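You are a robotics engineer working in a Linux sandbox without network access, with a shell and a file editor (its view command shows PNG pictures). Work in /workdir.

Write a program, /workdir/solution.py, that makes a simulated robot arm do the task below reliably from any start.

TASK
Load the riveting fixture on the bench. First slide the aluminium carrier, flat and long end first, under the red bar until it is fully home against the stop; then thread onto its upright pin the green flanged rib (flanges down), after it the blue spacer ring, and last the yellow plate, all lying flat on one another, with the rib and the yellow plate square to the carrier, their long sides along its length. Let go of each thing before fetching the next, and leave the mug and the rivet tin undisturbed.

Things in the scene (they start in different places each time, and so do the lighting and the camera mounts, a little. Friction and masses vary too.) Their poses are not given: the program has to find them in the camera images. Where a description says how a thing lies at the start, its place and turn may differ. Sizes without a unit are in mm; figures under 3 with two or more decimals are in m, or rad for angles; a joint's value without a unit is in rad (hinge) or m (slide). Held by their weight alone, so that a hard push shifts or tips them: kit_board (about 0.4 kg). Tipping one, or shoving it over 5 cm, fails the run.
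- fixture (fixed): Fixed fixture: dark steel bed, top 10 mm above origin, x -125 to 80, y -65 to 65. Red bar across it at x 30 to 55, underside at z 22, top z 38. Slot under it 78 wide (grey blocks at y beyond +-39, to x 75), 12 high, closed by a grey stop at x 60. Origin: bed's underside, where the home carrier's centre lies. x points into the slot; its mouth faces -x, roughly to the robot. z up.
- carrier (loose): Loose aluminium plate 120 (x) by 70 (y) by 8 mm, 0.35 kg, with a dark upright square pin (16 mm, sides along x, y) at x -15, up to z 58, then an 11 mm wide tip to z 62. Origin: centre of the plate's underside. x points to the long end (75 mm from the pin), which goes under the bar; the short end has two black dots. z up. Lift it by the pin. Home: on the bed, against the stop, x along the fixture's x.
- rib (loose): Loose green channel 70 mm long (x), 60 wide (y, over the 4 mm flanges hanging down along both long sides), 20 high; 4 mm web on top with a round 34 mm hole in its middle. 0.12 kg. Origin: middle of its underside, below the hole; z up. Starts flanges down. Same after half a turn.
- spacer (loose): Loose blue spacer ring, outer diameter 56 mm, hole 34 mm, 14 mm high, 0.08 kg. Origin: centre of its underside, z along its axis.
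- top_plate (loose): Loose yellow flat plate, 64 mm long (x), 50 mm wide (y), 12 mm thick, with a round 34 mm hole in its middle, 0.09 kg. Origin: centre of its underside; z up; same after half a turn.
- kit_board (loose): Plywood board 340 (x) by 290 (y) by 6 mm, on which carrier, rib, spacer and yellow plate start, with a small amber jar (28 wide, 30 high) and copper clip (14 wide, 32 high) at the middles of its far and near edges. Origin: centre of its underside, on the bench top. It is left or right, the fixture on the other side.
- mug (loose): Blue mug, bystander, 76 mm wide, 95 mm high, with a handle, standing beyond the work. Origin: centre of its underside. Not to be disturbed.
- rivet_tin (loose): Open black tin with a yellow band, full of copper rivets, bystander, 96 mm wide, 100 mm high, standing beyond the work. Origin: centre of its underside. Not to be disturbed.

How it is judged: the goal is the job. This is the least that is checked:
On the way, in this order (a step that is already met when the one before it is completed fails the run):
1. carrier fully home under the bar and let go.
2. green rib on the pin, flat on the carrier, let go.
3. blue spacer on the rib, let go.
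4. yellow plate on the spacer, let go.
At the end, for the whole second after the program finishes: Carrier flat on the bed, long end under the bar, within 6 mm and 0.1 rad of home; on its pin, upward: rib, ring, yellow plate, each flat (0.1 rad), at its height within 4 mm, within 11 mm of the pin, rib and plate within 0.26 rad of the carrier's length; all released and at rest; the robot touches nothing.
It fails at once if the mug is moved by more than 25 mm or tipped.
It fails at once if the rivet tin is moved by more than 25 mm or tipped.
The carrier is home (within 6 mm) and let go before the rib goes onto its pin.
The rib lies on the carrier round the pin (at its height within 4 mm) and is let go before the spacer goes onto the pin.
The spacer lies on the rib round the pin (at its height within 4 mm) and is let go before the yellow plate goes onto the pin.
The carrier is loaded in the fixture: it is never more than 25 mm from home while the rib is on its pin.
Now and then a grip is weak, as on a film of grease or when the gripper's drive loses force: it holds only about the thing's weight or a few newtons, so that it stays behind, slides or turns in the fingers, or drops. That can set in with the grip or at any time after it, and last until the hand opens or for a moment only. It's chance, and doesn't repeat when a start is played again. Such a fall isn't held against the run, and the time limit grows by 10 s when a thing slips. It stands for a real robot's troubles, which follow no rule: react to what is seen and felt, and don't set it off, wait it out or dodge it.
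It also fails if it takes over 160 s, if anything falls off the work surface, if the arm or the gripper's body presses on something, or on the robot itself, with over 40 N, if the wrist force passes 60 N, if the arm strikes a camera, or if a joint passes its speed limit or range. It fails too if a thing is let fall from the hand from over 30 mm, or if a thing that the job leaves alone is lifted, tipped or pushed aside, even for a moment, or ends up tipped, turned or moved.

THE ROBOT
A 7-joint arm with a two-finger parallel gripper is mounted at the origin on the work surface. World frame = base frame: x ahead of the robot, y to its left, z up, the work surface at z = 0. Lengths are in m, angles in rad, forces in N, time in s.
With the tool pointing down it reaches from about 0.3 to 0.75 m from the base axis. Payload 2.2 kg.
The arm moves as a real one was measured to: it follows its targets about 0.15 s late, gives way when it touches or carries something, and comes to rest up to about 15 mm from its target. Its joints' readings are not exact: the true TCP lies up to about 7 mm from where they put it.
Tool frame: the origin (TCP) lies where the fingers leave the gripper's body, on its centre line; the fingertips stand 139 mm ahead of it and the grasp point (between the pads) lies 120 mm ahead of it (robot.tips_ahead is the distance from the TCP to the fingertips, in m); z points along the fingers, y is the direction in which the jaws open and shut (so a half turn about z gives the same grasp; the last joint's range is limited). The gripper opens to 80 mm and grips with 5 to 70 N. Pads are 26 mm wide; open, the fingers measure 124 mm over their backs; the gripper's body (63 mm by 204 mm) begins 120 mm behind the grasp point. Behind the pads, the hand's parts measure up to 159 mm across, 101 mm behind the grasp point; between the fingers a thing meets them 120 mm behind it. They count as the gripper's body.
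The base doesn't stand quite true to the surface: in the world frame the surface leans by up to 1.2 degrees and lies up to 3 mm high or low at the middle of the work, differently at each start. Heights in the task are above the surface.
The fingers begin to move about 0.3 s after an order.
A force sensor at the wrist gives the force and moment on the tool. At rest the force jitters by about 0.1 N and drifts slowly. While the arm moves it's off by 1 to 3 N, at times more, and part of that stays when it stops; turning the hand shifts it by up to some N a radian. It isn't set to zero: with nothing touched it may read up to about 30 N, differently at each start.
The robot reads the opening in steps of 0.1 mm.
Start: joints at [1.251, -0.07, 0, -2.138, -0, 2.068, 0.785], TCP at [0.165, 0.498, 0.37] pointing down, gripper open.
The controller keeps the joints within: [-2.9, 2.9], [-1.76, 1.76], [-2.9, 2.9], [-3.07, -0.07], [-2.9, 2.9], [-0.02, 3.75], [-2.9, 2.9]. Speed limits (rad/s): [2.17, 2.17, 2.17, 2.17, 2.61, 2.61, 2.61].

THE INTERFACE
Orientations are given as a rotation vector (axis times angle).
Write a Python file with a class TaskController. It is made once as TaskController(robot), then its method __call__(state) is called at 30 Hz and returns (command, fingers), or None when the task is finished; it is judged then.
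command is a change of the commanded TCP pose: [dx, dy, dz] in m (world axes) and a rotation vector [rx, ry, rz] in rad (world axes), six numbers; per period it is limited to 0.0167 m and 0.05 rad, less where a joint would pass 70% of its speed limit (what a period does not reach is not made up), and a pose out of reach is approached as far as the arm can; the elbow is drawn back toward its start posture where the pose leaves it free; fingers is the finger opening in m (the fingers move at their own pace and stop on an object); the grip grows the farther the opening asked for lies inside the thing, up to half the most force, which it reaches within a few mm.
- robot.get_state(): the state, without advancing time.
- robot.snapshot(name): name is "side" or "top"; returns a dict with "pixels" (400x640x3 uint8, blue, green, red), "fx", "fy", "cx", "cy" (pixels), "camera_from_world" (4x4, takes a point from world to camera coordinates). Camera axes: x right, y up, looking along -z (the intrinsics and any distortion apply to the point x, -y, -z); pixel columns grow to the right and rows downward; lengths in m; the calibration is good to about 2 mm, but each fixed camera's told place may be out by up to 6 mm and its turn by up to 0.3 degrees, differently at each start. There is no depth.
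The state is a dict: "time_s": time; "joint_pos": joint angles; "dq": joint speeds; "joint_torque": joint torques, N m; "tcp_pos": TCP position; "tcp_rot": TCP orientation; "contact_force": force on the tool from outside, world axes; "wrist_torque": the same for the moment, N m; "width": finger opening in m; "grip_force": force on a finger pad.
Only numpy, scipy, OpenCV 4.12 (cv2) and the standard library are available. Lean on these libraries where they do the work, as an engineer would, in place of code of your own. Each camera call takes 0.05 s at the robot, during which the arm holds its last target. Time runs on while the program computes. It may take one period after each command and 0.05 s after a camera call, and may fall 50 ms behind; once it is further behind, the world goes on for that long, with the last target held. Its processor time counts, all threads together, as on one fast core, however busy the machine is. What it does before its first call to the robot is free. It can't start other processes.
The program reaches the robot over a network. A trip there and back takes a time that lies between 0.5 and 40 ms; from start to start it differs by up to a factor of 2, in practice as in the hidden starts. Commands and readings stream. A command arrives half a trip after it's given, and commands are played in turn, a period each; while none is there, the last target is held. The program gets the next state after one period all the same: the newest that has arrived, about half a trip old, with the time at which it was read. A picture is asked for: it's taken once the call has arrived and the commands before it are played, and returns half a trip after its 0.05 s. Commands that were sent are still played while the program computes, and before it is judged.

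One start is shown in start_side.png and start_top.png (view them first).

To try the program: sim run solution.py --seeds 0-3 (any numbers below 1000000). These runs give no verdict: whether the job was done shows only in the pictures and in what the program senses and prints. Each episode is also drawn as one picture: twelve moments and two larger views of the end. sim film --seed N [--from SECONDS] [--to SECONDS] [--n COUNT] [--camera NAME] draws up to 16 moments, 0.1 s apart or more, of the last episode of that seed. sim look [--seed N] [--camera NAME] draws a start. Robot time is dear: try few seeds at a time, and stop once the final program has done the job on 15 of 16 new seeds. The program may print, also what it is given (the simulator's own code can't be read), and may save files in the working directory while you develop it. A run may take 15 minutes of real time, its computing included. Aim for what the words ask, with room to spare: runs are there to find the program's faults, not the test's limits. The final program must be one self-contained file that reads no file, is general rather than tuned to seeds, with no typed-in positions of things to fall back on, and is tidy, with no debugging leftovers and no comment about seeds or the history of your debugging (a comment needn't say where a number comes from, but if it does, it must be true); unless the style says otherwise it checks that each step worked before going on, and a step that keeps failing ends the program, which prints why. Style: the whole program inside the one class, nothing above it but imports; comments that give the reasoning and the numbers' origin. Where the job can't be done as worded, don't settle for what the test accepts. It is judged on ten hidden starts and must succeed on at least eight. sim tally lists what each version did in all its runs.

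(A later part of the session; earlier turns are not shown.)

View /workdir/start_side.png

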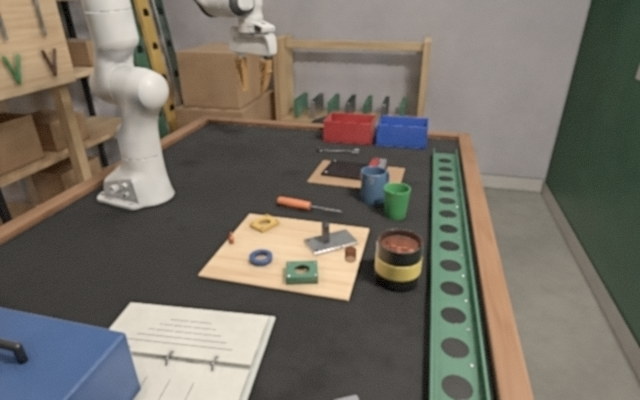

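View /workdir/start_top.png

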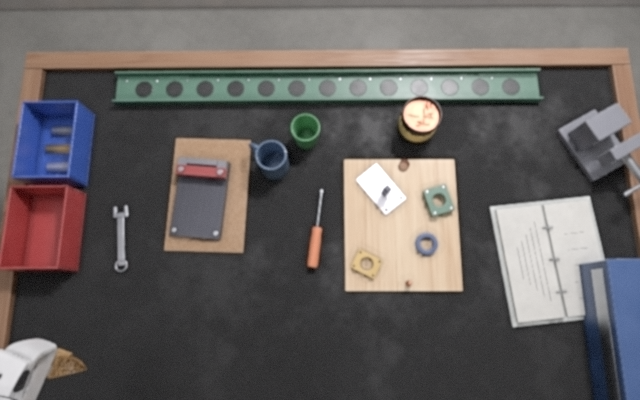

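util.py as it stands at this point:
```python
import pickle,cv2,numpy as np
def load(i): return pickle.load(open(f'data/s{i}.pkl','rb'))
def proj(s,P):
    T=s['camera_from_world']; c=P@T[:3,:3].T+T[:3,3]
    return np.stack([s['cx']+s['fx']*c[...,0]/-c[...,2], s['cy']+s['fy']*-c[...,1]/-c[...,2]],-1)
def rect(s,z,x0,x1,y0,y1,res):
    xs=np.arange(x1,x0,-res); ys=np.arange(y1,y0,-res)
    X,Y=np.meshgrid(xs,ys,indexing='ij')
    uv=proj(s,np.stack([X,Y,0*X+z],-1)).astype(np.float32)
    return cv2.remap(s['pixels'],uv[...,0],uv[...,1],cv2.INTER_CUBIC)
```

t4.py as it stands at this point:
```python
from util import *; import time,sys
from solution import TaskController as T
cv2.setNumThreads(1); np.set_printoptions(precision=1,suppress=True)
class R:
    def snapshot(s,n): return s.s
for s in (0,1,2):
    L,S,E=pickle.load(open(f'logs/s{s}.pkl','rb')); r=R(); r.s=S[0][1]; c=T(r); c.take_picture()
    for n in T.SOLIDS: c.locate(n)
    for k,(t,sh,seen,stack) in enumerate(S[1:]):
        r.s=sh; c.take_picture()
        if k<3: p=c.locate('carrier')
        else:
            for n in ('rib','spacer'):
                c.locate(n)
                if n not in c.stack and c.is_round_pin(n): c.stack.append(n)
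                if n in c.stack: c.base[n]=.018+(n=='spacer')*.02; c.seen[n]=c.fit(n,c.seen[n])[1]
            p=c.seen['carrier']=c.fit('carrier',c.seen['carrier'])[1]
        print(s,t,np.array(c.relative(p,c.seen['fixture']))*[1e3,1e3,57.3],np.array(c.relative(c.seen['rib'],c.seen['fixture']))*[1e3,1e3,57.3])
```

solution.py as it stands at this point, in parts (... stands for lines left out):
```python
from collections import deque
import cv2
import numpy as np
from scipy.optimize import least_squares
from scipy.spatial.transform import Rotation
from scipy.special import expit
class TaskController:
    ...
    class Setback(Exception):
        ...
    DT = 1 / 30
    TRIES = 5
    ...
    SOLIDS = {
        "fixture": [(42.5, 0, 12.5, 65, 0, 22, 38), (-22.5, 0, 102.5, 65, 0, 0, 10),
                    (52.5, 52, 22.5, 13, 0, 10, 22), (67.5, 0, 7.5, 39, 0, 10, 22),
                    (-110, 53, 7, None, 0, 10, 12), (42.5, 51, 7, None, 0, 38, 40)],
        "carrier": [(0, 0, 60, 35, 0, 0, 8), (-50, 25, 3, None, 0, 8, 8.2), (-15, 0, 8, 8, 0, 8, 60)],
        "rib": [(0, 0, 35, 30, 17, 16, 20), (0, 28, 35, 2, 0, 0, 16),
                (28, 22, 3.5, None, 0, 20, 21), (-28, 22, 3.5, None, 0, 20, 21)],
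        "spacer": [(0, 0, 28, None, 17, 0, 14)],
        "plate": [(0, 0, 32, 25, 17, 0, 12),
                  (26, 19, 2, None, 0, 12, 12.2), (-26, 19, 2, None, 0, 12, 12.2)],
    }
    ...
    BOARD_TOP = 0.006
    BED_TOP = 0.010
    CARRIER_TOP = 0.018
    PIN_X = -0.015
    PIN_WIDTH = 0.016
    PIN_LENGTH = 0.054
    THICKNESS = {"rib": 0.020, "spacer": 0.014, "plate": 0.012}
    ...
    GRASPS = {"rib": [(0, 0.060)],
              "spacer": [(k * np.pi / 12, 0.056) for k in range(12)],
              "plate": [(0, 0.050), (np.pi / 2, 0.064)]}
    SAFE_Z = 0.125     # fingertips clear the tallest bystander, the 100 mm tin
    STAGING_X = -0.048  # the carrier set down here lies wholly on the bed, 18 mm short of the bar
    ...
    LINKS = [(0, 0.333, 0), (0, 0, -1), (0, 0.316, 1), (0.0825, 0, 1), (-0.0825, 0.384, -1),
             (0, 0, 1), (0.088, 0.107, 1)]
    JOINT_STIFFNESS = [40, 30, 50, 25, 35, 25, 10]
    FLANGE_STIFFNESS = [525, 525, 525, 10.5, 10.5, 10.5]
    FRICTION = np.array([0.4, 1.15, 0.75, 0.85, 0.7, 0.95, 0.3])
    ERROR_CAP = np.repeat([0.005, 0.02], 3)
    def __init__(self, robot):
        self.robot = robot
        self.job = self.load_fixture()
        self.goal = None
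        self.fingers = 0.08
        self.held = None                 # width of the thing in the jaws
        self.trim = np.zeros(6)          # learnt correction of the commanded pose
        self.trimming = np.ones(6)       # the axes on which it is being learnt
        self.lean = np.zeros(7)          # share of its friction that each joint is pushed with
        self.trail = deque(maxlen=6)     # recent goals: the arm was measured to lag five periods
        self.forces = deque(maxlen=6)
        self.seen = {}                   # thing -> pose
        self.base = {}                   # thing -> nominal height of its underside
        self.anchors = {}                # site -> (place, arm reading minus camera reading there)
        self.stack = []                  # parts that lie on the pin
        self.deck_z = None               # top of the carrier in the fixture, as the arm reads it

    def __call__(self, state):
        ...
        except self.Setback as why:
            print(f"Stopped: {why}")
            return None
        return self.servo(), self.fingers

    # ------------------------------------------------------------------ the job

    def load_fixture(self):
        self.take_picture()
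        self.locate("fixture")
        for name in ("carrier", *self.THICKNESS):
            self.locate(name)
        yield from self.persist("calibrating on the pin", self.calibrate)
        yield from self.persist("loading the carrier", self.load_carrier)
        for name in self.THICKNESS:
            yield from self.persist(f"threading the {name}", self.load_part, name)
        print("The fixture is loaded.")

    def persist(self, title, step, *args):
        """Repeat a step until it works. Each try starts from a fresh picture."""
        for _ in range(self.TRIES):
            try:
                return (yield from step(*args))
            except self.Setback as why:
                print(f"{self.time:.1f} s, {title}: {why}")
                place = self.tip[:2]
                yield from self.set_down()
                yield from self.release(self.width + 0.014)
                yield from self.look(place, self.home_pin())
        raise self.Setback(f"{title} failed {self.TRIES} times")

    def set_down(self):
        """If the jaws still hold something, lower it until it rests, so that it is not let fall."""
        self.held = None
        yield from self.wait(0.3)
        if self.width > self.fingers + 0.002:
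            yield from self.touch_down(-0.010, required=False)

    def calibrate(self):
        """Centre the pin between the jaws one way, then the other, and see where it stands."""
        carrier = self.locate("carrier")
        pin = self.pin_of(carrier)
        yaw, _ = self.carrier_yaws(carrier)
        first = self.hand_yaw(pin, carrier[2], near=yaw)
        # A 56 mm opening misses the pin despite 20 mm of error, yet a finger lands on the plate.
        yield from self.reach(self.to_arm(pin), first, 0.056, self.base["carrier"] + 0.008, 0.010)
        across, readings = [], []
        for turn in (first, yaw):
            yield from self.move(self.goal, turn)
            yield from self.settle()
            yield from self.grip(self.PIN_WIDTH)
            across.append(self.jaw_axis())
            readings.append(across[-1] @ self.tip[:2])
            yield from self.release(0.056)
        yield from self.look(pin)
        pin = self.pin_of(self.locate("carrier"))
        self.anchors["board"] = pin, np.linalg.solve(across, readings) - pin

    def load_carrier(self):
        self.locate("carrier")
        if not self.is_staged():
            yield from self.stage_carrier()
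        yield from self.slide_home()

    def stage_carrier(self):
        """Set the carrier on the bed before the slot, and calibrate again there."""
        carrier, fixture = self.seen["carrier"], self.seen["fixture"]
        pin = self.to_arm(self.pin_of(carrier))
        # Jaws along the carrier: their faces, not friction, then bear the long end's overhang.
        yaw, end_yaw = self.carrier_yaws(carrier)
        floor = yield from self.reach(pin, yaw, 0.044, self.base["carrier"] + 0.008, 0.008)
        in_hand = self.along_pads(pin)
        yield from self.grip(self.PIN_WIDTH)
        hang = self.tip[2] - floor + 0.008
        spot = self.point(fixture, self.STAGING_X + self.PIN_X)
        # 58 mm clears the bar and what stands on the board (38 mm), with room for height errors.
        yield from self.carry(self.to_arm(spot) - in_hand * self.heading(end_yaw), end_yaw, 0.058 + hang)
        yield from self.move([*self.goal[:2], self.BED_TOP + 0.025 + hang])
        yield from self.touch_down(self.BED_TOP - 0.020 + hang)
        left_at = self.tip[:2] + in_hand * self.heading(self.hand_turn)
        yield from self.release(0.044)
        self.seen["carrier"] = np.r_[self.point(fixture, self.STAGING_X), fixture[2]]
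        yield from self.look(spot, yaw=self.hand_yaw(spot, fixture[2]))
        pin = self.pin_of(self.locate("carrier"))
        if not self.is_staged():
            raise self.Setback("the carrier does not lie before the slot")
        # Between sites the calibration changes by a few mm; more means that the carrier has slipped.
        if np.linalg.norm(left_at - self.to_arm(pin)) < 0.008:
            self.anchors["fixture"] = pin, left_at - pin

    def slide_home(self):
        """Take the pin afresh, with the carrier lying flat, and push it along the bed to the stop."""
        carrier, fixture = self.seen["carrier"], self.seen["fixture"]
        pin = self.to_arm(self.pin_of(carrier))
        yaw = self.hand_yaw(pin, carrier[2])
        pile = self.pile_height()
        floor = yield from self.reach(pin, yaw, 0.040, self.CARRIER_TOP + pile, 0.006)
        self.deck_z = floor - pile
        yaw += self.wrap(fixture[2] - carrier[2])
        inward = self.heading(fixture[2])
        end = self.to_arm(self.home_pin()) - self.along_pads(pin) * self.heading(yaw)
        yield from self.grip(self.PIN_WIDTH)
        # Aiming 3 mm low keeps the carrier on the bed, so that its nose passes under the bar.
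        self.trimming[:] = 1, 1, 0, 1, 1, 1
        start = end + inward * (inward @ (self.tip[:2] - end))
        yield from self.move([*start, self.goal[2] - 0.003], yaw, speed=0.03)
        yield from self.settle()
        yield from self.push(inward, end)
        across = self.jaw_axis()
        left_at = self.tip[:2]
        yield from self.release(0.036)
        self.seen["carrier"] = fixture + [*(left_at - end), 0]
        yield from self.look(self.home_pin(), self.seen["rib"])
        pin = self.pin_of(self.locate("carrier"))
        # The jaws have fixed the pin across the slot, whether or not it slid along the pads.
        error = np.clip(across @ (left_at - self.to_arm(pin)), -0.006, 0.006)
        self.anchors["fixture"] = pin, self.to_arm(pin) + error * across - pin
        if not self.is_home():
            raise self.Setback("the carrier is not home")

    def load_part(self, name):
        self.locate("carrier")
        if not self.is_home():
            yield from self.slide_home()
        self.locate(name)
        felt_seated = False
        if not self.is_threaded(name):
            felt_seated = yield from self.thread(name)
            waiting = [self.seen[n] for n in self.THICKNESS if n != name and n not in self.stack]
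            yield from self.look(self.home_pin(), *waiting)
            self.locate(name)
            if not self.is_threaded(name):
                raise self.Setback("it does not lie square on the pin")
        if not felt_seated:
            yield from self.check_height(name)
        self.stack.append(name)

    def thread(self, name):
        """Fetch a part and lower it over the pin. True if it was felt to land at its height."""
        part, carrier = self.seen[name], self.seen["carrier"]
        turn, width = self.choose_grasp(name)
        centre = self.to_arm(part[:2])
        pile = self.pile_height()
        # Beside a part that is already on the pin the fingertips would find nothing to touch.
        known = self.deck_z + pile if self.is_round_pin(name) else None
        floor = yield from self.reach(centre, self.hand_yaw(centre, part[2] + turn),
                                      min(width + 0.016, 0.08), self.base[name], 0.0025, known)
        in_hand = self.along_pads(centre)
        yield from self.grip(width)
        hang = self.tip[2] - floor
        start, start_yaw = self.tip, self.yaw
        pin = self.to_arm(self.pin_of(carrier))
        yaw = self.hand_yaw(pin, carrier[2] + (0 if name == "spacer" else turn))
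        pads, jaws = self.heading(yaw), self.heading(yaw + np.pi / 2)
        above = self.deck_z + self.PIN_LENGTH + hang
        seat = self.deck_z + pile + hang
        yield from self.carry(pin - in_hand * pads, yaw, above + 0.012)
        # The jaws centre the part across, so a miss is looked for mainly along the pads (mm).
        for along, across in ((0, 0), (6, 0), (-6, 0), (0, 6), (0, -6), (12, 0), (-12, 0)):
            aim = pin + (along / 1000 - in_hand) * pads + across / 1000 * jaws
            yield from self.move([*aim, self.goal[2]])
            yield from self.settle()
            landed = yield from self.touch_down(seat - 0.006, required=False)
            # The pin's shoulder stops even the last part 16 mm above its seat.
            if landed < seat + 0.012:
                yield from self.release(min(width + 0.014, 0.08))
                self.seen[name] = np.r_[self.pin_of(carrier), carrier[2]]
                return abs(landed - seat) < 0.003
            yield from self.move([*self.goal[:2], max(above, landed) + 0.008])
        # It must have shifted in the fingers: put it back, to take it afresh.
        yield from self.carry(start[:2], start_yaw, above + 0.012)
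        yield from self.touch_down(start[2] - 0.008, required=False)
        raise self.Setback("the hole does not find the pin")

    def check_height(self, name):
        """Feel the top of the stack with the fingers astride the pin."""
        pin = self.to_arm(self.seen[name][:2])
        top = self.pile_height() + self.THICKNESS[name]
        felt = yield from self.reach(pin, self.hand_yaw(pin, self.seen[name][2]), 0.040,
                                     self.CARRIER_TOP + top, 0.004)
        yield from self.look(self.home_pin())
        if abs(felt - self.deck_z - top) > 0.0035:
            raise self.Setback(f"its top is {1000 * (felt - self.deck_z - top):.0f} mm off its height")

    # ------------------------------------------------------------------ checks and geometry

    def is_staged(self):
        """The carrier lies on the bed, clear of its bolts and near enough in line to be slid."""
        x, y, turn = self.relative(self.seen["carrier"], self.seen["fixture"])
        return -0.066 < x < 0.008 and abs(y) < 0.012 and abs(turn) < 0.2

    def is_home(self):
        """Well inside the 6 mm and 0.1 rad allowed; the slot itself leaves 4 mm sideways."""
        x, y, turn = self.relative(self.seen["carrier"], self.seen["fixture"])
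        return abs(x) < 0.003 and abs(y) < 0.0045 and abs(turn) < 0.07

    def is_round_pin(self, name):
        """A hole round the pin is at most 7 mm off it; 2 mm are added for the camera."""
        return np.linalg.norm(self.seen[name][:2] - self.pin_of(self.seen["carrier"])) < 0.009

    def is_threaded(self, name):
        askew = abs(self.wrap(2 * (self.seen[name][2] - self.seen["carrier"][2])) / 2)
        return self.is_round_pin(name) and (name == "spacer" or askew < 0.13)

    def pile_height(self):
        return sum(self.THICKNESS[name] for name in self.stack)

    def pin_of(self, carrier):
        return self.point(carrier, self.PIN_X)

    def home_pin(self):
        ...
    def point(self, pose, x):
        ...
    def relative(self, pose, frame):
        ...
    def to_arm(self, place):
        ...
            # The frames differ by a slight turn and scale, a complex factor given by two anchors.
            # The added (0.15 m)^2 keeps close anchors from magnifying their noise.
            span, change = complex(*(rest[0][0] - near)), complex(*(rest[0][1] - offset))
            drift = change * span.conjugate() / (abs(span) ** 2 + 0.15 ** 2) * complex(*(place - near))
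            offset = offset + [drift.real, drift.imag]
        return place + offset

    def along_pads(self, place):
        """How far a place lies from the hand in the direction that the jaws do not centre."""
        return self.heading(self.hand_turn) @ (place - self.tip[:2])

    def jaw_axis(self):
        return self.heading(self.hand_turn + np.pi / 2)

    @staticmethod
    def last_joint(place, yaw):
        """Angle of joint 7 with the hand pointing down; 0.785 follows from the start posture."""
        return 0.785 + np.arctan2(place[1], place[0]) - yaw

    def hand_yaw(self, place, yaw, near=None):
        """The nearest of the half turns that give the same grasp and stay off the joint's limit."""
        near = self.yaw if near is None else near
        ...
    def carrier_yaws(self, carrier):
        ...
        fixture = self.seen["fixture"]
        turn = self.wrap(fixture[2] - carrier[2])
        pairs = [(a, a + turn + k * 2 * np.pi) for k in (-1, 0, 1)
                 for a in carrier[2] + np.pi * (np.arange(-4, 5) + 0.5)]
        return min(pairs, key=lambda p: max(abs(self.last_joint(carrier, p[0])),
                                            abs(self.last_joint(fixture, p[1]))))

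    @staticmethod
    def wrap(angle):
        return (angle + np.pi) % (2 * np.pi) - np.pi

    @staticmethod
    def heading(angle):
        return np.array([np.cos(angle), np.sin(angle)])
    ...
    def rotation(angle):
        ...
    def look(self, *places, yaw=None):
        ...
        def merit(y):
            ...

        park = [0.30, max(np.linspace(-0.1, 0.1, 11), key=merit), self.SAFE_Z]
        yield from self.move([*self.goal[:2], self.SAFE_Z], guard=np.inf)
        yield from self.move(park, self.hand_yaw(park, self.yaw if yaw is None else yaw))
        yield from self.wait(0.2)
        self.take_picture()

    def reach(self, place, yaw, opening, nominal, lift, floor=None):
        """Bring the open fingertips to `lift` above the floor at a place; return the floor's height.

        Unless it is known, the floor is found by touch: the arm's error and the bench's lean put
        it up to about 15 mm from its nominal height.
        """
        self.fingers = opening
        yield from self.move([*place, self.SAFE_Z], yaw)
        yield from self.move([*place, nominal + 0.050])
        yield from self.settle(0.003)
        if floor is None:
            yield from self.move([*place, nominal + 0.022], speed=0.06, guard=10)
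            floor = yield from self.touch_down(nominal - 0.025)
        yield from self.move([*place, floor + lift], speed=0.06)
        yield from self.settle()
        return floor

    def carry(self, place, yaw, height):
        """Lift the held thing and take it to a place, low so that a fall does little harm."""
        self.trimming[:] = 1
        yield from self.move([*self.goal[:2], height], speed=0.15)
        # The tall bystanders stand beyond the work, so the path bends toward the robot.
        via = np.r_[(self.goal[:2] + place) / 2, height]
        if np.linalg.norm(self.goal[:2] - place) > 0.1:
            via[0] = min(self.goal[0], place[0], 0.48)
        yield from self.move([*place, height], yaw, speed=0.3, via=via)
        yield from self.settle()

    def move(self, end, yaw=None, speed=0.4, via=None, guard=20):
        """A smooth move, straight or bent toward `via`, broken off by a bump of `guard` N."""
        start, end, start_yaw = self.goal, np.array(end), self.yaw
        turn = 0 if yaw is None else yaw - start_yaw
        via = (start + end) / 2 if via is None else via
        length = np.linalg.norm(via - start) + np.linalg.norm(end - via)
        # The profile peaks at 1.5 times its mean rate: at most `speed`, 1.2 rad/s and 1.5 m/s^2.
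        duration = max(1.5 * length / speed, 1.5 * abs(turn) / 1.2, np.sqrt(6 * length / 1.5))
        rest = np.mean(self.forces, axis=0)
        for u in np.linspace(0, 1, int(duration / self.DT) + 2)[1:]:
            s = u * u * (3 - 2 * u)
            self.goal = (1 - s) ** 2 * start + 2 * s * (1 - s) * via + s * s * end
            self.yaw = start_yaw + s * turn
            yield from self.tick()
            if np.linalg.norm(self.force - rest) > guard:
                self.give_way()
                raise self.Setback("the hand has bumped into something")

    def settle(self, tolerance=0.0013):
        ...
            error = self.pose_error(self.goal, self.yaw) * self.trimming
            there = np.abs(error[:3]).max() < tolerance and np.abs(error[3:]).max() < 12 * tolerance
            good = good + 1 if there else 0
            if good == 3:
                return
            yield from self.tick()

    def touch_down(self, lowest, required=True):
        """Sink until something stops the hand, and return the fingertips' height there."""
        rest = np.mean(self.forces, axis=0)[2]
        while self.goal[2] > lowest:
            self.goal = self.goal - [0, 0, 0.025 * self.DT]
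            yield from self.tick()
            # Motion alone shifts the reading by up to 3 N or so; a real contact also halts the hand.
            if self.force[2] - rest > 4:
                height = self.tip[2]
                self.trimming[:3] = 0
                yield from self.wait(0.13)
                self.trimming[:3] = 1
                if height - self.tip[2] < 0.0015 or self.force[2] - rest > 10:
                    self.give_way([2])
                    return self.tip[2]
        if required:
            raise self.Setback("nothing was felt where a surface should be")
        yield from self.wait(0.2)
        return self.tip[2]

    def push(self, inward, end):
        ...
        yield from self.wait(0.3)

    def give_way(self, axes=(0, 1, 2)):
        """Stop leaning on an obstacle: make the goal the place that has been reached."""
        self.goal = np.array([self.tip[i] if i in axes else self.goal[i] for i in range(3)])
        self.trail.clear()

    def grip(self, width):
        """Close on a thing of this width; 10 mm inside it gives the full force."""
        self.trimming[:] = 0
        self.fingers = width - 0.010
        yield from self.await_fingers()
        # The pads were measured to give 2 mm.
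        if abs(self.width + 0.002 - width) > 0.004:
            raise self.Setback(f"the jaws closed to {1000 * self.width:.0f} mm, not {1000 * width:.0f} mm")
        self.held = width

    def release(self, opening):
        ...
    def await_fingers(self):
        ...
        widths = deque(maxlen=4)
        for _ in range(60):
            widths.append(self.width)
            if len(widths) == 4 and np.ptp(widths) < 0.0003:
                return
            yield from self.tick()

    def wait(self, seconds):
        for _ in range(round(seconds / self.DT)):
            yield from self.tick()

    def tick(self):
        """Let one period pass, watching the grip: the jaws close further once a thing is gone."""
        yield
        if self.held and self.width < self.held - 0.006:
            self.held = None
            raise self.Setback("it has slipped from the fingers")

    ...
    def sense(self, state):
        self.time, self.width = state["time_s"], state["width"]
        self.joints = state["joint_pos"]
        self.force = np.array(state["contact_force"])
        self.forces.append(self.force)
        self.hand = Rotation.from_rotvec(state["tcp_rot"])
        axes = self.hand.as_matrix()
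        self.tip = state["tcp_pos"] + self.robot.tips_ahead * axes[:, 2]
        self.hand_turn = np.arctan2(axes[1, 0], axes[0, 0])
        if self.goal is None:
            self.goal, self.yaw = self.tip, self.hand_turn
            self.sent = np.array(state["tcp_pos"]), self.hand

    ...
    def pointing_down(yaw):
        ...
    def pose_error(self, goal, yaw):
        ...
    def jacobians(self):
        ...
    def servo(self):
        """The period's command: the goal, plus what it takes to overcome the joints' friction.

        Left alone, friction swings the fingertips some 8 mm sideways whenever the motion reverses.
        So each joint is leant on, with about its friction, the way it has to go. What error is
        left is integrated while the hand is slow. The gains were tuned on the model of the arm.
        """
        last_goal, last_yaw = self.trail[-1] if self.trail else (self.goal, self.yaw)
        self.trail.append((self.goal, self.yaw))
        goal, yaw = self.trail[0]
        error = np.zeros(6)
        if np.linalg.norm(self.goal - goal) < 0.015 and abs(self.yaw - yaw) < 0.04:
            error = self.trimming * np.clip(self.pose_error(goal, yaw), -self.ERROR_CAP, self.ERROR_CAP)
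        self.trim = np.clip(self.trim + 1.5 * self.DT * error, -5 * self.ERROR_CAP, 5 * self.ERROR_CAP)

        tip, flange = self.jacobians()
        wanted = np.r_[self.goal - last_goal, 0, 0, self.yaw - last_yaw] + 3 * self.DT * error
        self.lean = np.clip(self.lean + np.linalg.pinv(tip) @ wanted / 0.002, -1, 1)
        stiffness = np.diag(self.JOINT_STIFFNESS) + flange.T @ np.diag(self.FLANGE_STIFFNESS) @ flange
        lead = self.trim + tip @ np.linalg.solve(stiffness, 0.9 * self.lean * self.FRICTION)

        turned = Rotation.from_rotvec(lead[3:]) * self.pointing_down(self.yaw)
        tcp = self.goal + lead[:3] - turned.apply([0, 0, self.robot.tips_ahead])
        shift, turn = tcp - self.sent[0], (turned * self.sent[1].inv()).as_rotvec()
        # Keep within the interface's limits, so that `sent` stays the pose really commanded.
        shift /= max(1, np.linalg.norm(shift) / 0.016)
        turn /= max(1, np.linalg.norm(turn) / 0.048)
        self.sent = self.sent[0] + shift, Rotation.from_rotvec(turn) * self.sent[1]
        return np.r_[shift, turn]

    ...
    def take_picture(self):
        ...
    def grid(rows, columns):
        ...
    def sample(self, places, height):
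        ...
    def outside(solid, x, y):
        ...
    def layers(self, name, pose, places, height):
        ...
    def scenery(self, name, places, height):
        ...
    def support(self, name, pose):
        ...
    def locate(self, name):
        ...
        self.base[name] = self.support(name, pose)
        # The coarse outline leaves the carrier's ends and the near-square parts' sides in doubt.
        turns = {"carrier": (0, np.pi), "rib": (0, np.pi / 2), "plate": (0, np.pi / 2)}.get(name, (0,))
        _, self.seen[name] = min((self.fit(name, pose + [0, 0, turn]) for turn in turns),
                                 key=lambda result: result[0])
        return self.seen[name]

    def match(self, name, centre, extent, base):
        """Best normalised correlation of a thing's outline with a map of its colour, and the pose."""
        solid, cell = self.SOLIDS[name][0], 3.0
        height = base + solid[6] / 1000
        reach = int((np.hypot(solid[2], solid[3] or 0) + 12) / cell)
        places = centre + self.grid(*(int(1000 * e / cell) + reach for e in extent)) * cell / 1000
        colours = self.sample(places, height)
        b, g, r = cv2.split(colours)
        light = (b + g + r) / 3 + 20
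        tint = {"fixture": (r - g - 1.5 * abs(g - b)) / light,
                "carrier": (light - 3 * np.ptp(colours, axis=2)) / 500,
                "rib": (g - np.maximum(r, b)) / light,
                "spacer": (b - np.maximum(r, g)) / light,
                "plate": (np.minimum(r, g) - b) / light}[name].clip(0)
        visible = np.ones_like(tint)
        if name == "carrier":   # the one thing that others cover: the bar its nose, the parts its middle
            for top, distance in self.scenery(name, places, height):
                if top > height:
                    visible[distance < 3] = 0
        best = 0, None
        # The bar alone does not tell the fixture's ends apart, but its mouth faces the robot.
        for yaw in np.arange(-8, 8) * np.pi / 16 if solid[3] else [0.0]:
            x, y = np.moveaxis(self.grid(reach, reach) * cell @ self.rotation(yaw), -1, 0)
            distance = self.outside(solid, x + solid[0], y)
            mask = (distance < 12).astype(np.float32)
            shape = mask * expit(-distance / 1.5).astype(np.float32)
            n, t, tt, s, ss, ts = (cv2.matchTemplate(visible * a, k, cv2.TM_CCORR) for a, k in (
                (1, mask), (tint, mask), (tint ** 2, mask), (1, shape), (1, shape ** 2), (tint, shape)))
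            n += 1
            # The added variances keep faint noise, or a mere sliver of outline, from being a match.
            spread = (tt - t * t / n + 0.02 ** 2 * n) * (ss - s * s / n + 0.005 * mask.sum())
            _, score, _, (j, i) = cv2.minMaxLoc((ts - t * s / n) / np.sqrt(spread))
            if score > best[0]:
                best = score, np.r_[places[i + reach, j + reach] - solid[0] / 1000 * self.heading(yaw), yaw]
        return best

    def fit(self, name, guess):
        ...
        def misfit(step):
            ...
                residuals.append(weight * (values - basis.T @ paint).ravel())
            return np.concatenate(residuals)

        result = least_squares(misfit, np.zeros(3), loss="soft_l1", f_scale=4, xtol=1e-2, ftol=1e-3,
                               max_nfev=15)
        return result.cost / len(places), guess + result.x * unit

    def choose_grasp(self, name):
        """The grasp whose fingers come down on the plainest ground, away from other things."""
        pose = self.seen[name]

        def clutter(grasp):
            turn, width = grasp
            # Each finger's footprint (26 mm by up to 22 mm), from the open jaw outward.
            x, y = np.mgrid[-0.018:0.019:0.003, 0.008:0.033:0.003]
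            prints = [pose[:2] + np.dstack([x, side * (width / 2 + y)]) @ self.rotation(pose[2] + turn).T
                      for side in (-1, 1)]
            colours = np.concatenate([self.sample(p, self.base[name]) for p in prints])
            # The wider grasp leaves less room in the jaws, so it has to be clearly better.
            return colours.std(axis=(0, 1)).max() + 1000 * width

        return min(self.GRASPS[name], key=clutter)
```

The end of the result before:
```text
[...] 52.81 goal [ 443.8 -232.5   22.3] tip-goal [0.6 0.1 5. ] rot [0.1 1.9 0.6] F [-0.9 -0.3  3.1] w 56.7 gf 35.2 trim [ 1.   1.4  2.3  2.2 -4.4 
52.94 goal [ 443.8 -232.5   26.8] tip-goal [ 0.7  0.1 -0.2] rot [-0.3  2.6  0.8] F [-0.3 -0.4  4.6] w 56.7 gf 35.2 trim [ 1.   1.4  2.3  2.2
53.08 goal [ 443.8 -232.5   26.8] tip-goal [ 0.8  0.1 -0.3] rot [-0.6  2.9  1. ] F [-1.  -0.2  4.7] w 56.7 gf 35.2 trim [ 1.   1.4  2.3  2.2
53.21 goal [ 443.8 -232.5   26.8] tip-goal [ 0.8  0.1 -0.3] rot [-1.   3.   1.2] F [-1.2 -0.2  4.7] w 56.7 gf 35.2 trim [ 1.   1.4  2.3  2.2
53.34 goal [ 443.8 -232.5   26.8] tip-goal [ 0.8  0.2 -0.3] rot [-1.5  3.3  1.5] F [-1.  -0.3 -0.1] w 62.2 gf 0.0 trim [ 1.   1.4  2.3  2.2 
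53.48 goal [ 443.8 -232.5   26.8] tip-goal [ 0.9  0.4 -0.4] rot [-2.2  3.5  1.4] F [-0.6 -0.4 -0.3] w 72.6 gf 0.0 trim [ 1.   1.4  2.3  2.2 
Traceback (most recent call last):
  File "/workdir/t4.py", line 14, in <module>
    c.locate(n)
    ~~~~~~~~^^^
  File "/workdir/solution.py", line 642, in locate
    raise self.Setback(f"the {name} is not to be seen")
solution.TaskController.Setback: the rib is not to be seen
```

```bash
cd /workdir; python3 - <<'E'
s=open('solution.py').read()
def rep(a,b):
    global s
    assert s.count(a)==1,(a,s.count(a)); s=s.replace(a,b)
def span(a,b,new):
    global s
    i=s.index(a); j=s.index(b,i); s=s[:i]+new+s[j:]
span("    def load_fixture(self):","    # ------------------------------------------------------------------ checks",'''    def load_fixture(self):
        self.take_picture()
        for name in self.SOLIDS:
            self.locate(name)
        yield from self.persist("calibrating on the pin", self.calibrate)
        yield from self.persist("loading the carrier", self.load_carrier)
        for name in self.THICKNESS:
            yield from self.persist(f"threading the {name}", self.load_part, name)
        self.follow_carrier()
        if not self.is_home(0.0045):
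            raise self.Setback("the loaded carrier is no longer home")
        print("The fixture is loaded.")

    def persist(self, title, step, *args):
        """Repeat a step until it works. Each try starts with an empty hand and a fresh picture."""
        for _ in range(self.TRIES):
            try:
                return (yield from step(*args))
            except self.Setback as why:
                print(f"{self.time:.1f} s, {title}: {why}")
            place, self.held = self.tip[:2], None
            yield from self.wait(0.3)
            if self.grip_force > 0.5 and self.width > self.fingers + 0.002:
                yield from self.touch_down(-0.010)   # what is still held must not be let fall
            yield from self.release(self.width + 0.020)
            yield from self.look(place, self.home_pin())
        raise self.Setback(f"{title} failed {self.TRIES} times")

    def calibrate(self):
        """Centre the pin between the jaws one way, then the other, and see where it stands."""
        carrier = self.locate("carrier")
        pin = self.pin_of(carrier)
        second, _ = self.carrier_yaws(carrier)
        first = self.hand_yaw(pin, carrier[2], near=second)
        # A 56 mm opening misses the pin despite 20 mm of error, yet a finger lands on the plate.
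        yield from self.reach(pin, first, 0.056, self.base["carrier"] + 0.008, 0.010)
        for yaw in (first, second):
            yield from self.move(self.goal, yaw)
            yield from self.settle()
            yield from self.grip(self.PIN_WIDTH, pin)
            pin = yield from self.release(0.056)
        yield from self.look(pin)
        seen = self.pin_of(self.locate("carrier"))
        self.anchors["board"] = seen, pin - seen

    def load_carrier(self):
        self.locate("carrier")
        if not self.is_staged():
            yield from self.stage_carrier()
        yield from self.slide_home()

    def stage_carrier(self):
        """Set the carrier on the bed before the slot, and calibrate again there."""
        carrier, fixture = self.seen["carrier"], self.seen["fixture"]
        pin = self.to_arm(self.pin_of(carrier))
        # Jaws along the carrier: their faces, not friction, then bear the long end's overhang.
        yaw, end_yaw = self.carrier_yaws(carrier)
        floor = yield from self.reach(pin, yaw, 0.044, self.base["carrier"] + 0.008, 0.008)
        yield from self.grip(self.PIN_WIDTH, pin)
        hang = self.tip[2] - floor + 0.008
        spot = self.point(fixture, self.STAGING_X + self.PIN_X)
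        # 60 mm clears the bar and what stands on the board (38 mm), with room for height errors.
        yield from self.carry(self.to_arm(spot), end_yaw, 0.060 + hang)
        if (yield from self.touch_down(self.BED_TOP + hang - 0.020, hurry=0.045)) is None:
            raise self.Setback("the bed was not felt")
        left_at = yield from self.release(0.044)
        self.seen["carrier"] = np.r_[self.point(fixture, self.STAGING_X), fixture[2]]
        yield from self.look(spot, yaw=self.hand_yaw(spot, fixture[2]))
        seen = self.pin_of(self.locate("carrier"))
        if not self.is_staged():
            raise self.Setback("the carrier does not lie before the slot")
        # Between sites the calibration changes by a few mm; more means that the carrier has slipped.
        if np.linalg.norm(left_at - self.to_arm(seen)) < 0.010:
            self.anchors["fixture"] = seen, left_at - seen

    def slide_home(self):
        """Take the pin afresh, with the carrier lying flat, and push it along the bed to the stop."""
        carrier, fixture = self.seen["carrier"], self.seen["fixture"]
        pin = self.to_arm(self.pin_of(carrier))
        yaw = self.hand_yaw(pin, carrier[2])
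        pile = self.pile_height()
        floor = yield from self.reach(pin, yaw, 0.040, self.CARRIER_TOP + pile, 0.006)
        self.deck_z = floor - pile
        yield from self.grip(self.PIN_WIDTH, pin)
        yaw += self.wrap(fixture[2] - carrier[2])
        inward = self.heading(fixture[2])
        home = self.to_arm(self.home_pin())
        end = home - self.in_hand * self.heading(yaw)
        in_line = end + inward * (inward @ (self.tip[:2] - end))
        # Aiming 3 mm low keeps the carrier on the bed, so that its nose passes under the bar.
        self.trimming[:] = 1, 1, 0, 1, 1, 1
        yield from self.move([*in_line, self.goal[2] - 0.003], yaw, speed=0.03)
        yield from self.settle()
        yield from self.push(inward, end)
        left_at = yield from self.release(0.036)
        self.seen["carrier"] = fixture + [*(left_at - home), 0]
        yield from self.look(self.home_pin(), *self.waiting())
        seen = self.pin_of(self.follow_carrier() if self.stack else self.locate("carrier"))
        # The jaws have fixed the pin across the slot, whether or not it slid along the pads.
        across = self.heading(fixture[2] + np.pi / 2)
        error = np.clip(across @ (left_at - self.to_arm(seen)), -0.006, 0.006)
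        self.anchors["fixture"] = seen, self.to_arm(seen) + error * across - seen
        if not self.is_home(0.003):
            raise self.Setback("the carrier is not home")

    def load_part(self, name):
        self.locate(name)
        self.follow_carrier()
        if not self.is_home(0.0045):
            yield from self.slide_home()
            self.locate(name)
        seat = self.deck_z + self.pile_height()
        floor = None
        if self.is_round_pin(name):
            # After a slip it may be there already: feel its top, with the fingers astride the pin.
            part, thickness = self.seen[name], self.THICKNESS[name]
            top = yield from self.reach(self.to_arm(part[:2]), self.hand_yaw(part, part[2]), 0.040,
                                        self.base[name] + thickness, 0.004)
            yield from self.look(self.home_pin(), *self.waiting())
            self.locate(name)
            floor = top - thickness if self.is_round_pin(name) else None
        if floor is None or abs(floor - seat) > 0.003 or not self.is_square(name):
            floor = yield from self.thread(name, seat, floor)
            yield from self.look(self.home_pin(), *self.waiting())
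            self.locate(name)
            if not (self.is_round_pin(name) and self.is_square(name)):
                raise self.Setback("it does not lie square on the pin")
            if floor is None or abs(floor - seat) > 0.003:
                raise self.Setback("it has shifted in the fingers, so its height must be checked")
        self.stack.append(name)

    def thread(self, name, seat, floor):
        """Fetch a part and lower it over the pin; return the height at which it was felt to land.

        `floor` is the height of its underside, if the fingertips would find nothing there to touch.
        """
        part, carrier = self.seen[name], self.seen["carrier"]
        if name == "rib" and not self.shows_rivets():
            raise self.Setback("it lies upside down")
        turn, width = self.choose_grasp(name)
        centre, opening = self.to_arm(part[:2]), width + 0.016
        floor = yield from self.reach(centre, self.hand_yaw(centre, part[2] + turn), opening,
                                      self.base[name], 0.0025, floor)
        yield from self.grip(width, centre)
        hang, start_yaw = self.tip[2] - floor, self.yaw
        pin = self.to_arm(self.pin_of(carrier))
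        yaw = self.hand_yaw(pin, carrier[2] + (0 if name == "spacer" else turn))
        # 14 mm above the pin leaves room for the part to have slid down in the fingers.
        above = max(self.deck_z + self.PIN_LENGTH, floor) + 0.014 + hang
        yield from self.carry(pin, yaw, above)
        aim = self.goal[:2]
        # The jaws centre the part across, so a miss is looked for mainly along the pads (mm).
        for shift in ((0, 0), (7, 0), (-7, 0), (0, 6), (0, -6)):
            yield from self.move([*(aim + self.rotation(yaw) @ shift / 1000), self.goal[2]])
            yield from self.settle()
            landed = yield from self.touch_down(seat + hang - 0.006)
            # The pin's shoulder stops even the last part 16 mm above its seat.
            if landed is None or landed - hang < seat + 0.013:
                yield from self.release(opening)
                self.seen[name] = np.r_[self.pin_of(carrier), carrier[2]]
                return None if landed is None else landed - hang
            yield from self.move([*self.goal[:2], max(above - 0.006, landed + 0.006)], speed=0.1)
        # It must have turned in the fingers. Back at its place it is set down, to be taken afresh.
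        yield from self.carry(centre, start_yaw, above)
        raise self.Setback("the hole does not find the pin")

''')
span("    def is_home(self):","    def is_round_pin",'''    def is_home(self, gap):
        """Within `gap` of the stop (6 mm are allowed); the slot itself leaves 4 mm sideways."""
        x, y, turn = self.relative(self.seen["carrier"], self.seen["fixture"])
        return abs(x) < gap and abs(y) < 0.005 and abs(turn) < 0.08

''')
span("    def is_threaded","    def pile_height",'''    def is_square(self, name):
        """Along the carrier within half of the 0.26 rad allowed."""
        askew = self.wrap(2 * (self.seen[name][2] - self.seen["carrier"][2])) / 2
        return name == "spacer" or abs(askew) < 0.13

    def waiting(self):
        """Poses of the parts that are still to be fetched."""
        return [self.seen[name] for name in self.THICKNESS if name not in self.stack]

''')
span("    def along_pads","    @staticmethod\n    def last_joint","")
span("    def reach(self","    def move(self",'''    def reach(self, place, yaw, opening, nominal, lift, floor=None):
        """Bring the open fingertips to `lift` above the floor at a place; return the floor's height.

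        Unless it is known, the floor is found by touch: the arm's error and the bench's lean put
        it up to about 15 mm from its nominal height.
        """
        self.fingers = min(opening, 0.08)
        yield from self.move([*place, self.SAFE_Z], yaw)
        # The quick descent ends above what may be in the way: by the fixture, the 72 mm high pin.
        by_fixture = np.linalg.norm(place - self.home_pin()) < 0.13
        yield from self.move([*place, 0.088 if by_fixture else nominal + 0.055])
        yield from self.settle(0.003)
        if floor is None:
            floor = yield from self.touch_down(nominal - 0.025, hurry=0.047)
        if floor is None:
            raise self.Setback("nothing was felt where a surface should be")
        yield from self.move([*place, floor + lift], speed=0.06, guard=10)
        yield from self.settle()
        return floor

    def carry(self, place, yaw, height):
        """Lift the held thing and bring it over a place, low so that a fall does little harm."""
        self.trimming[:] = 1
        yield from self.move([*self.goal[:2], height], speed=0.15)
        end = place - self.in_hand * self.heading(yaw)
        # The tall bystanders stand beyond the work, so a long path bends toward the robot.
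        via = np.r_[(self.goal[:2] + end) / 2, height]
        if np.linalg.norm(self.goal[:2] - end) > 0.1:
            via[0] = min(self.goal[0], end[0], 0.48)
        yield from self.move([*end, height], yaw, speed=0.3, via=via)
        yield from self.settle()

''')
span("    def touch_down","    def push",'''    def touch_down(self, lowest, hurry=np.inf):
        """Sink until something stops the hand; return the fingertips' height there, or None.

        The hand goes faster while it is more than `hurry` above the `lowest` it may go.
        """
        rest = np.mean(self.forces, axis=0)[2]
        while self.goal[2] > lowest:
            speed = np.clip(0.025 + 3 * (self.goal[2] - lowest - hurry), 0.025, 0.05)
            self.goal = self.goal - [0, 0, speed * self.DT]
            yield from self.tick()
            # Motion alone shifts the reading by up to 3 N or so; a real contact also halts the hand.
            if self.force[2] - rest > 4:
                height = self.tip[2]
                self.trimming[:3] = 0
                yield from self.wait(0.13)
                self.trimming[:3] = 1
                if height - self.tip[2] < 0.0015 or self.force[2] - rest > 10:
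                    self.give_way([2])
                    return self.tip[2]
        yield from self.wait(0.2)
        return None

''')
span("    def grip(self","    def wait(self",'''    def grip(self, width, place):
        """Close on a thing of this width whose middle is thought to be at a place."""
        self.trimming[:] = 0
        self.fingers = max(width - 0.016, 0.002)   # far enough inside it for the full 35 N
        yield from self.wait(self.FINGER_DELAY)
        yield from self.await_fingers()
        # The pads were measured to give 2 mm on flat faces and 6 mm on the ring.
        if not max(width - 0.009, 0.010) < self.width < width + 0.003:
            raise self.Setback(f"the jaws closed to {1000 * self.width:.0f} mm, not {1000 * width:.0f} mm")
        if self.grip_force < 15:
            raise self.Setback(f"the grip is only {self.grip_force:.0f} N")
        self.held = self.width
        self.in_hand = self.heading(self.hand_turn) @ (place - self.tip[:2])

    def release(self, opening):
        """Open the jaws; return where that leaves the middle of what they held."""
        self.held = None
        self.trimming[:] = 0
        self.fingers = min(opening, 0.08)
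        yield from self.wait(self.FINGER_DELAY)
        place = self.tip[:2] + self.in_hand * self.heading(self.hand_turn)
        yield from self.await_fingers()
        self.trimming[:] = 1
        return place

    def await_fingers(self):
        """Wait, for at most 2 s, until the fingers have stood still for 0.17 s."""
        widths = deque(maxlen=6)
        for _ in range(60):
            widths.append(self.width)
            if len(widths) == 6 and np.ptp(widths) < 0.0003:
                return
            yield from self.tick()

''')
rep("        if self.held and self.width < self.held - 0.006:","        if self.held and self.width < self.held - 0.004 and self.grip_force < 1:")
rep("    TRIES = 5\n","    FINGER_DELAY = 0.3\n    TRIES = 5\n")
rep("        self.held = None                 # width of the thing in the jaws\n","        self.held = None                 # opening at which a thing is gripped\n        self.in_hand = 0.0               # its offset along the pads, which the jaws do not centre\n")
rep('''        self.joints = state["joint_pos"]''','''        self.joints, self.grip_force = state["joint_pos"], state["grip_force"]''')
rep("0.9 * self.lean","0.8 * self.lean"); rep("wanted / 0.002,","wanted / 0.0025,")
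rep("    def match(self",'''    def follow_carrier(self):
        """Refit the loaded carrier, of which the parts leave too little in view for a search.

        The remaining rim gives its place only to a mm or so; smaller changes are not believed.
        """
        _, pose = self.fit("carrier", self.seen["carrier"])
        if np.linalg.norm(self.pin_of(pose) - self.pin_of(self.seen["carrier"])) > 0.002:
            self.seen["carrier"] = pose
        return self.seen["carrier"]

    def match(self''')
rep("    def choose_grasp",'''    def shows_rivets(self):
        """The rib's pale rivets are on top of its web, so they show only while its flanges are down."""
        pose = self.seen["rib"]
        corners = np.array([[-1, -1], [-1, 1], [1, -1], [1, 1]])
        spots = np.array([corners * [0.028, 0.022], corners * [0.026, 0.009]])
        rivets, web = self.sample(pose[:2] + spots @ self.rotation(pose[2]).T, self.base["rib"] + 0.020)
        return np.mean(rivets - web) > 8

    def choose_grasp''')
open('solution.py','w').write(s)
w=open('wrap.txt').read()
w=w[:w.index("    def touch_down")]+'''    def follow_carrier(s):
        q=s.fit('carrier',s.seen['carrier'])[1]; s.note('follow',np.array(s.relative(q,s.seen['fixture']))*[1e3,1e3,57.3]); return super().follow_carrier()
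    def touch_down(s,lowest,**k):
        z=yield from super().touch_down(lowest,**k); s.note('touch',z and z*1e3,'above lowest',z and (z-lowest)*1e3,'err',(s.tip-s.goal)*1e3); return z
    def grip(s,w,p):
        yield from super().grip(w,p); s.note('grip',s.width*1e3,'err',(s.tip-s.goal)*1e3)
'''+w[w.index("    def push"):]
open('wrap.txt','w').write(w)
E
cat > t4.py <<'E'
from util import *; import time,sys
from solution import TaskController as T
cv2.setNumThreads(1); np.set_printoptions(precision=1,suppress=True)
class R:
    def snapshot(s,n): return s.s
for s in (0,1,2):
    L,S,E=pickle.load(open(f'logs/s{s}.pkl','rb')); r=R(); r.s=S[0][1]; c=T(r); c.take_picture()
    for n in T.SOLIDS: c.locate(n)
    for k,(t,sh,seen,stack) in enumerate(S[1:]):
        r.s=sh; c.take_picture()
        if k<3: p=c.locate('carrier')
        else:
            for n in ('rib','spacer'):
                if n not in c.stack:
                    c.locate(n)
                    if c.is_round_pin(n): c.stack.append(n)
            p=c.seen['carrier']=c.fit('carrier',c.seen['carrier'])[1]
        print(s,t,np.array(c.relative(p,c.seen['fixture']))*[1e3,1e3,57.3],np.array(c.relative(c.seen['rib'],c.seen['fixture']))*[1e3,1e3,57.3])
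o=[]
for i in range(20):
    r=R(); r.s=load(i)['top'][0]; c=T(r); c.take_picture(); c.locate('fixture'); pose=c.locate('rib')
    corners = np.array([[-1, -1], [-1, 1], [1, -1], [1, 1]]); spots = np.array([corners * [0.028, 0.022], corners * [0.026, 0.009]])
    a,b=c.sample(pose[:2] + spots @ c.rotation(pose[2]).T, .026); o.append(np.mean(a-b))
print(np.array(o))
E
OMP_NUM_THREADS=1 python3 t4.py
```

```text
0 14.675 [ 42.2 348.9 -72.9] [-81.7 410.2 -13.9]
0 28.3333 [-45.1   2.3   0.4] [-81.7 410.2 -13.9]
0 39.3167 [ 0.6 -0.8  0.4] [-81.7 410.2 -13.9]
0 48.2 [ 0.5 -0.9  0.3] [-82.  407.1 -15.1]
0 62.9 [-0.2 -0.2  0.5] [-13.8  -2.6   0.1]
0 78.5917 [-0.4 -0.2  0.4] [-13.8  -2.6   0.1]
0 86.625 [-0.4 -0.2  0.4] [-13.8  -2.6   0.1]
0 94.85 [-1.2 -0.8  0.9] [-13.8  -2.6   0.1]
0 103.8917 [-1.3 -0.8  0.8] [-13.8  -2.6   0.1]
0 112.9667 [-1.3 -0.8  0.8] [-13.8  -2.6   0.1]
0 122.1333 [-1.3 -0.8  0.8] [-13.8  -2.6   0.1]
1 15.8083 [  11.3 -556.3 -165.2] [ 151.6 -522.8  -37.2]
1 31.2083 [-47.6  -4.5  -0.5] [ 151.6 -522.8  -37.2]
1 42.5667 [-0.8 -0.5  0.1] [ 151.6 -522.8  -37.2]
1 58.9417 [-3.1  0.4  1.6] [-14.1  -1.6  -0.1]
1 67.8333 [-3.4  0.3  1.8] [-14.1  -1.6  -0.1]
1 76.7917 [-3.5  0.2  1.8] [-14.1  -1.6  -0.1]
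1 85.775 [-3.5  0.1  1.8] [-14.1  -1.6  -0.1]
1 94.45 [-3.5  0.1  1.8] [-14.1  -1.6  -0.1]
1 103.3083 [-3.6  0.1  1.8] [-14.1  -1.6  -0.1]
2 14.825 [  3.3 579.7 115.9] [-55.6 417.9 -44.3]
2 29.9583 [-46.1   0.4  -0.8] [-55.6 417.9 -44.3]
2 41.0667 [-0.2  0.   0.4] [-55.6 417.9 -44.3]
2 55.5417 [-2.6  2.7 -0.5] [-18.7   0.3  -0.3]
2 61.9167 [-2.8  3.  -0.3] [-18.7   0.3  -0.3]
2 71.0917 [-3.   8.3 -6. ] [-18.7   0.3  -0.3]
2 79.95 [-2.7  8.5 -6.4] [-18.7   0.3  -0.3]
2 88.9083 [-2.6  8.5 -6.4] [-18.7   0.3  -0.3]
2 97.7667 [-2.6  8.5 -6.3] [-18.7   0.3  -0.3]
2 106.5417 [-2.8  8.3 -6.4] [-18.7   0.3  -0.3]
[44.4 39.7 13.5 22.7 39.5 31.8 30.9 27.9 51.3 29.2 30.  47.5 33.9 34.9
 24.3 24.6 13.4 32.2 37.3 26.1]
```

```bash
cd /workdir; python3 - <<'E'
s=open('solution.py').read()
def rep(a,b):
    global s
    assert s.count(a)==1,(a,s.count(a)); s=s.replace(a,b)
def span(a,b,new):
    global s
    i=s.index(a); j=s.index(b,i); s=s[:i]+new+s[j:]
span("    def follow_carrier(self):","    def match(self",'''    def tail_view(self, pose, margin):
        """A 1 mm grid of brightness round the carrier's short end, which no part covers."""
        places = (self.grid(7 + margin, 45 + margin) + [-63, 0]) / 1000
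        return self.sample(pose[:2] + places @ self.rotation(pose[2]).T, self.CARRIER_TOP).mean(axis=2)

    def follow_carrier(self):
        """Update the loaded carrier's pose. The parts hide too much of it for a fit, so its short
        end is compared with the picture from when it went home."""
        pose, tail = self.tail
        _, score, _, (j, i) = cv2.minMaxLoc(cv2.matchTemplate(self.tail_view(pose, 20), tail,
                                                              cv2.TM_CCOEFF_NORMED))
        along, across = (i - 20) / 1000, (j - 20) / 1000
        self.dbg = score, along, across
        # The slot holds the nose, so a sideways shift of the tail is a turn about the nose.
        if score > 0.7 and np.hypot(along, across) > 0.0015:
            pose = pose + [*(self.rotation(pose[2]) @ [along, across / 2]), -across / 0.120]
        self.seen["carrier"] = pose
        return pose

''')
rep('''        yield from self.slide_home()

    def stage''','''        yield from self.slide_home()
        self.tail = self.seen["carrier"], self.tail_view(self.seen["carrier"], 0)

    def stage''')
rep("self.follow_carrier() if self.stack else","self.follow_carrier() if self.tail else")
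rep("        self.deck_z = None ","        self.tail = None                 # the carrier's pose and a view of its end when it went home\n        self.deck_z = None ")
open('solution.py','w').write(s)
w=open('wrap.txt').read()
w=w.replace("q=s.fit('carrier',s.seen['carrier'])[1]; s.note('follow',np.array(s.relative(q,s.seen['fixture']))*[1e3,1e3,57.3]); return super().follow_carrier()","q=super().follow_carrier(); s.note('follow',np.array(s.relative(q,s.seen['fixture']))*[1e3,1e3,57.3],getattr(s,'dbg','')); return q")
open('wrap.txt','w').write(w)
E
cat > t4.py <<'E'
from util import *; import time,sys
from solution import TaskController as T
cv2.setNumThreads(1); np.set_printoptions(precision=1,suppress=True)
class R:
    def snapshot(s,n): return s.s
for s in (0,1,2):
    L,S,E=pickle.load(open(f'logs/s{s}.pkl','rb')); r=R(); r.s=S[0][1]; c=T(r); c.take_picture()
    for n in T.SOLIDS: c.locate(n)
    for k,(t,sh,seen,stack) in enumerate(S[1:]):
        r.s=sh; c.take_picture()
        if k<3: p=c.locate('carrier'); c.tail=p,c.tail_view(p,0)
        else: p=c.follow_carrier(); print(s,t,np.array(c.relative(p,c.seen['fixture']))*[1e3,1e3,57.3],c.dbg)
E
OMP_NUM_THREADS=1 python3 t4.py
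```

```text
0 48.2 [ 0.6 -0.8  0.4] (0.9996208548545837, 0.0, 0.0)
0 62.9 [ 0.6 -0.8  0.4] (0.9973169565200806, 0.0, 0.0)
0 78.5917 [ 0.6 -0.8  0.4] (0.9972659349441528, 0.0, 0.0)
0 86.625 [ 0.6 -0.8  0.4] (0.9953626394271851, 0.0, 0.0)
0 94.85 [ 0.6 -0.8  0.4] (0.9968080520629883, 0.0, -0.001)
0 103.8917 [ 0.6 -0.8  0.4] (0.9967594146728516, 0.0, -0.001)
0 112.9667 [ 0.6 -0.8  0.4] (0.9968218207359314, 0.0, -0.001)
0 122.1333 [ 0.6 -0.8  0.4] (0.9968562722206116, 0.0, -0.001)
1 58.9417 [-0.8 -0.5  0.1] (0.9964853525161743, 0.0, 0.0)
1 67.8333 [-0.8 -0.5  0.1] (0.9963334202766418, 0.0, 0.0)
1 76.7917 [-0.8 -0.5  0.1] (0.9960771799087524, 0.0, 0.0)
1 85.775 [-0.8 -0.5  0.1] (0.9962718486785889, 0.0, 0.0)
1 94.45 [-0.8 -0.5  0.1] (0.9962308406829834, 0.0, 0.0)
1 103.3083 [-0.8 -0.5  0.1] (0.9965227842330933, 0.0, 0.0)
2 55.5417 [-0.2  0.   0.4] (0.9696448445320129, 0.0, 0.001)
2 61.9167 [-0.2  0.   0.4] (0.9755491018295288, 0.0, 0.001)
2 71.0917 [-2.2  7.  -6.3] (0.8553198575973511, -0.002, 0.014)
2 79.95 [-2.2  7.  -6.3] (0.8564183115959167, -0.002, 0.014)
2 88.9083 [-2.2  7.  -6.3] (0.8558282256126404, -0.002, 0.014)
2 97.7667 [-2.2  7.  -6.3] (0.8581660985946655, -0.002, 0.014)
2 106.5417 [-2.2  7.  -6.3] (0.8164184093475342, -0.002, 0.014)
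```

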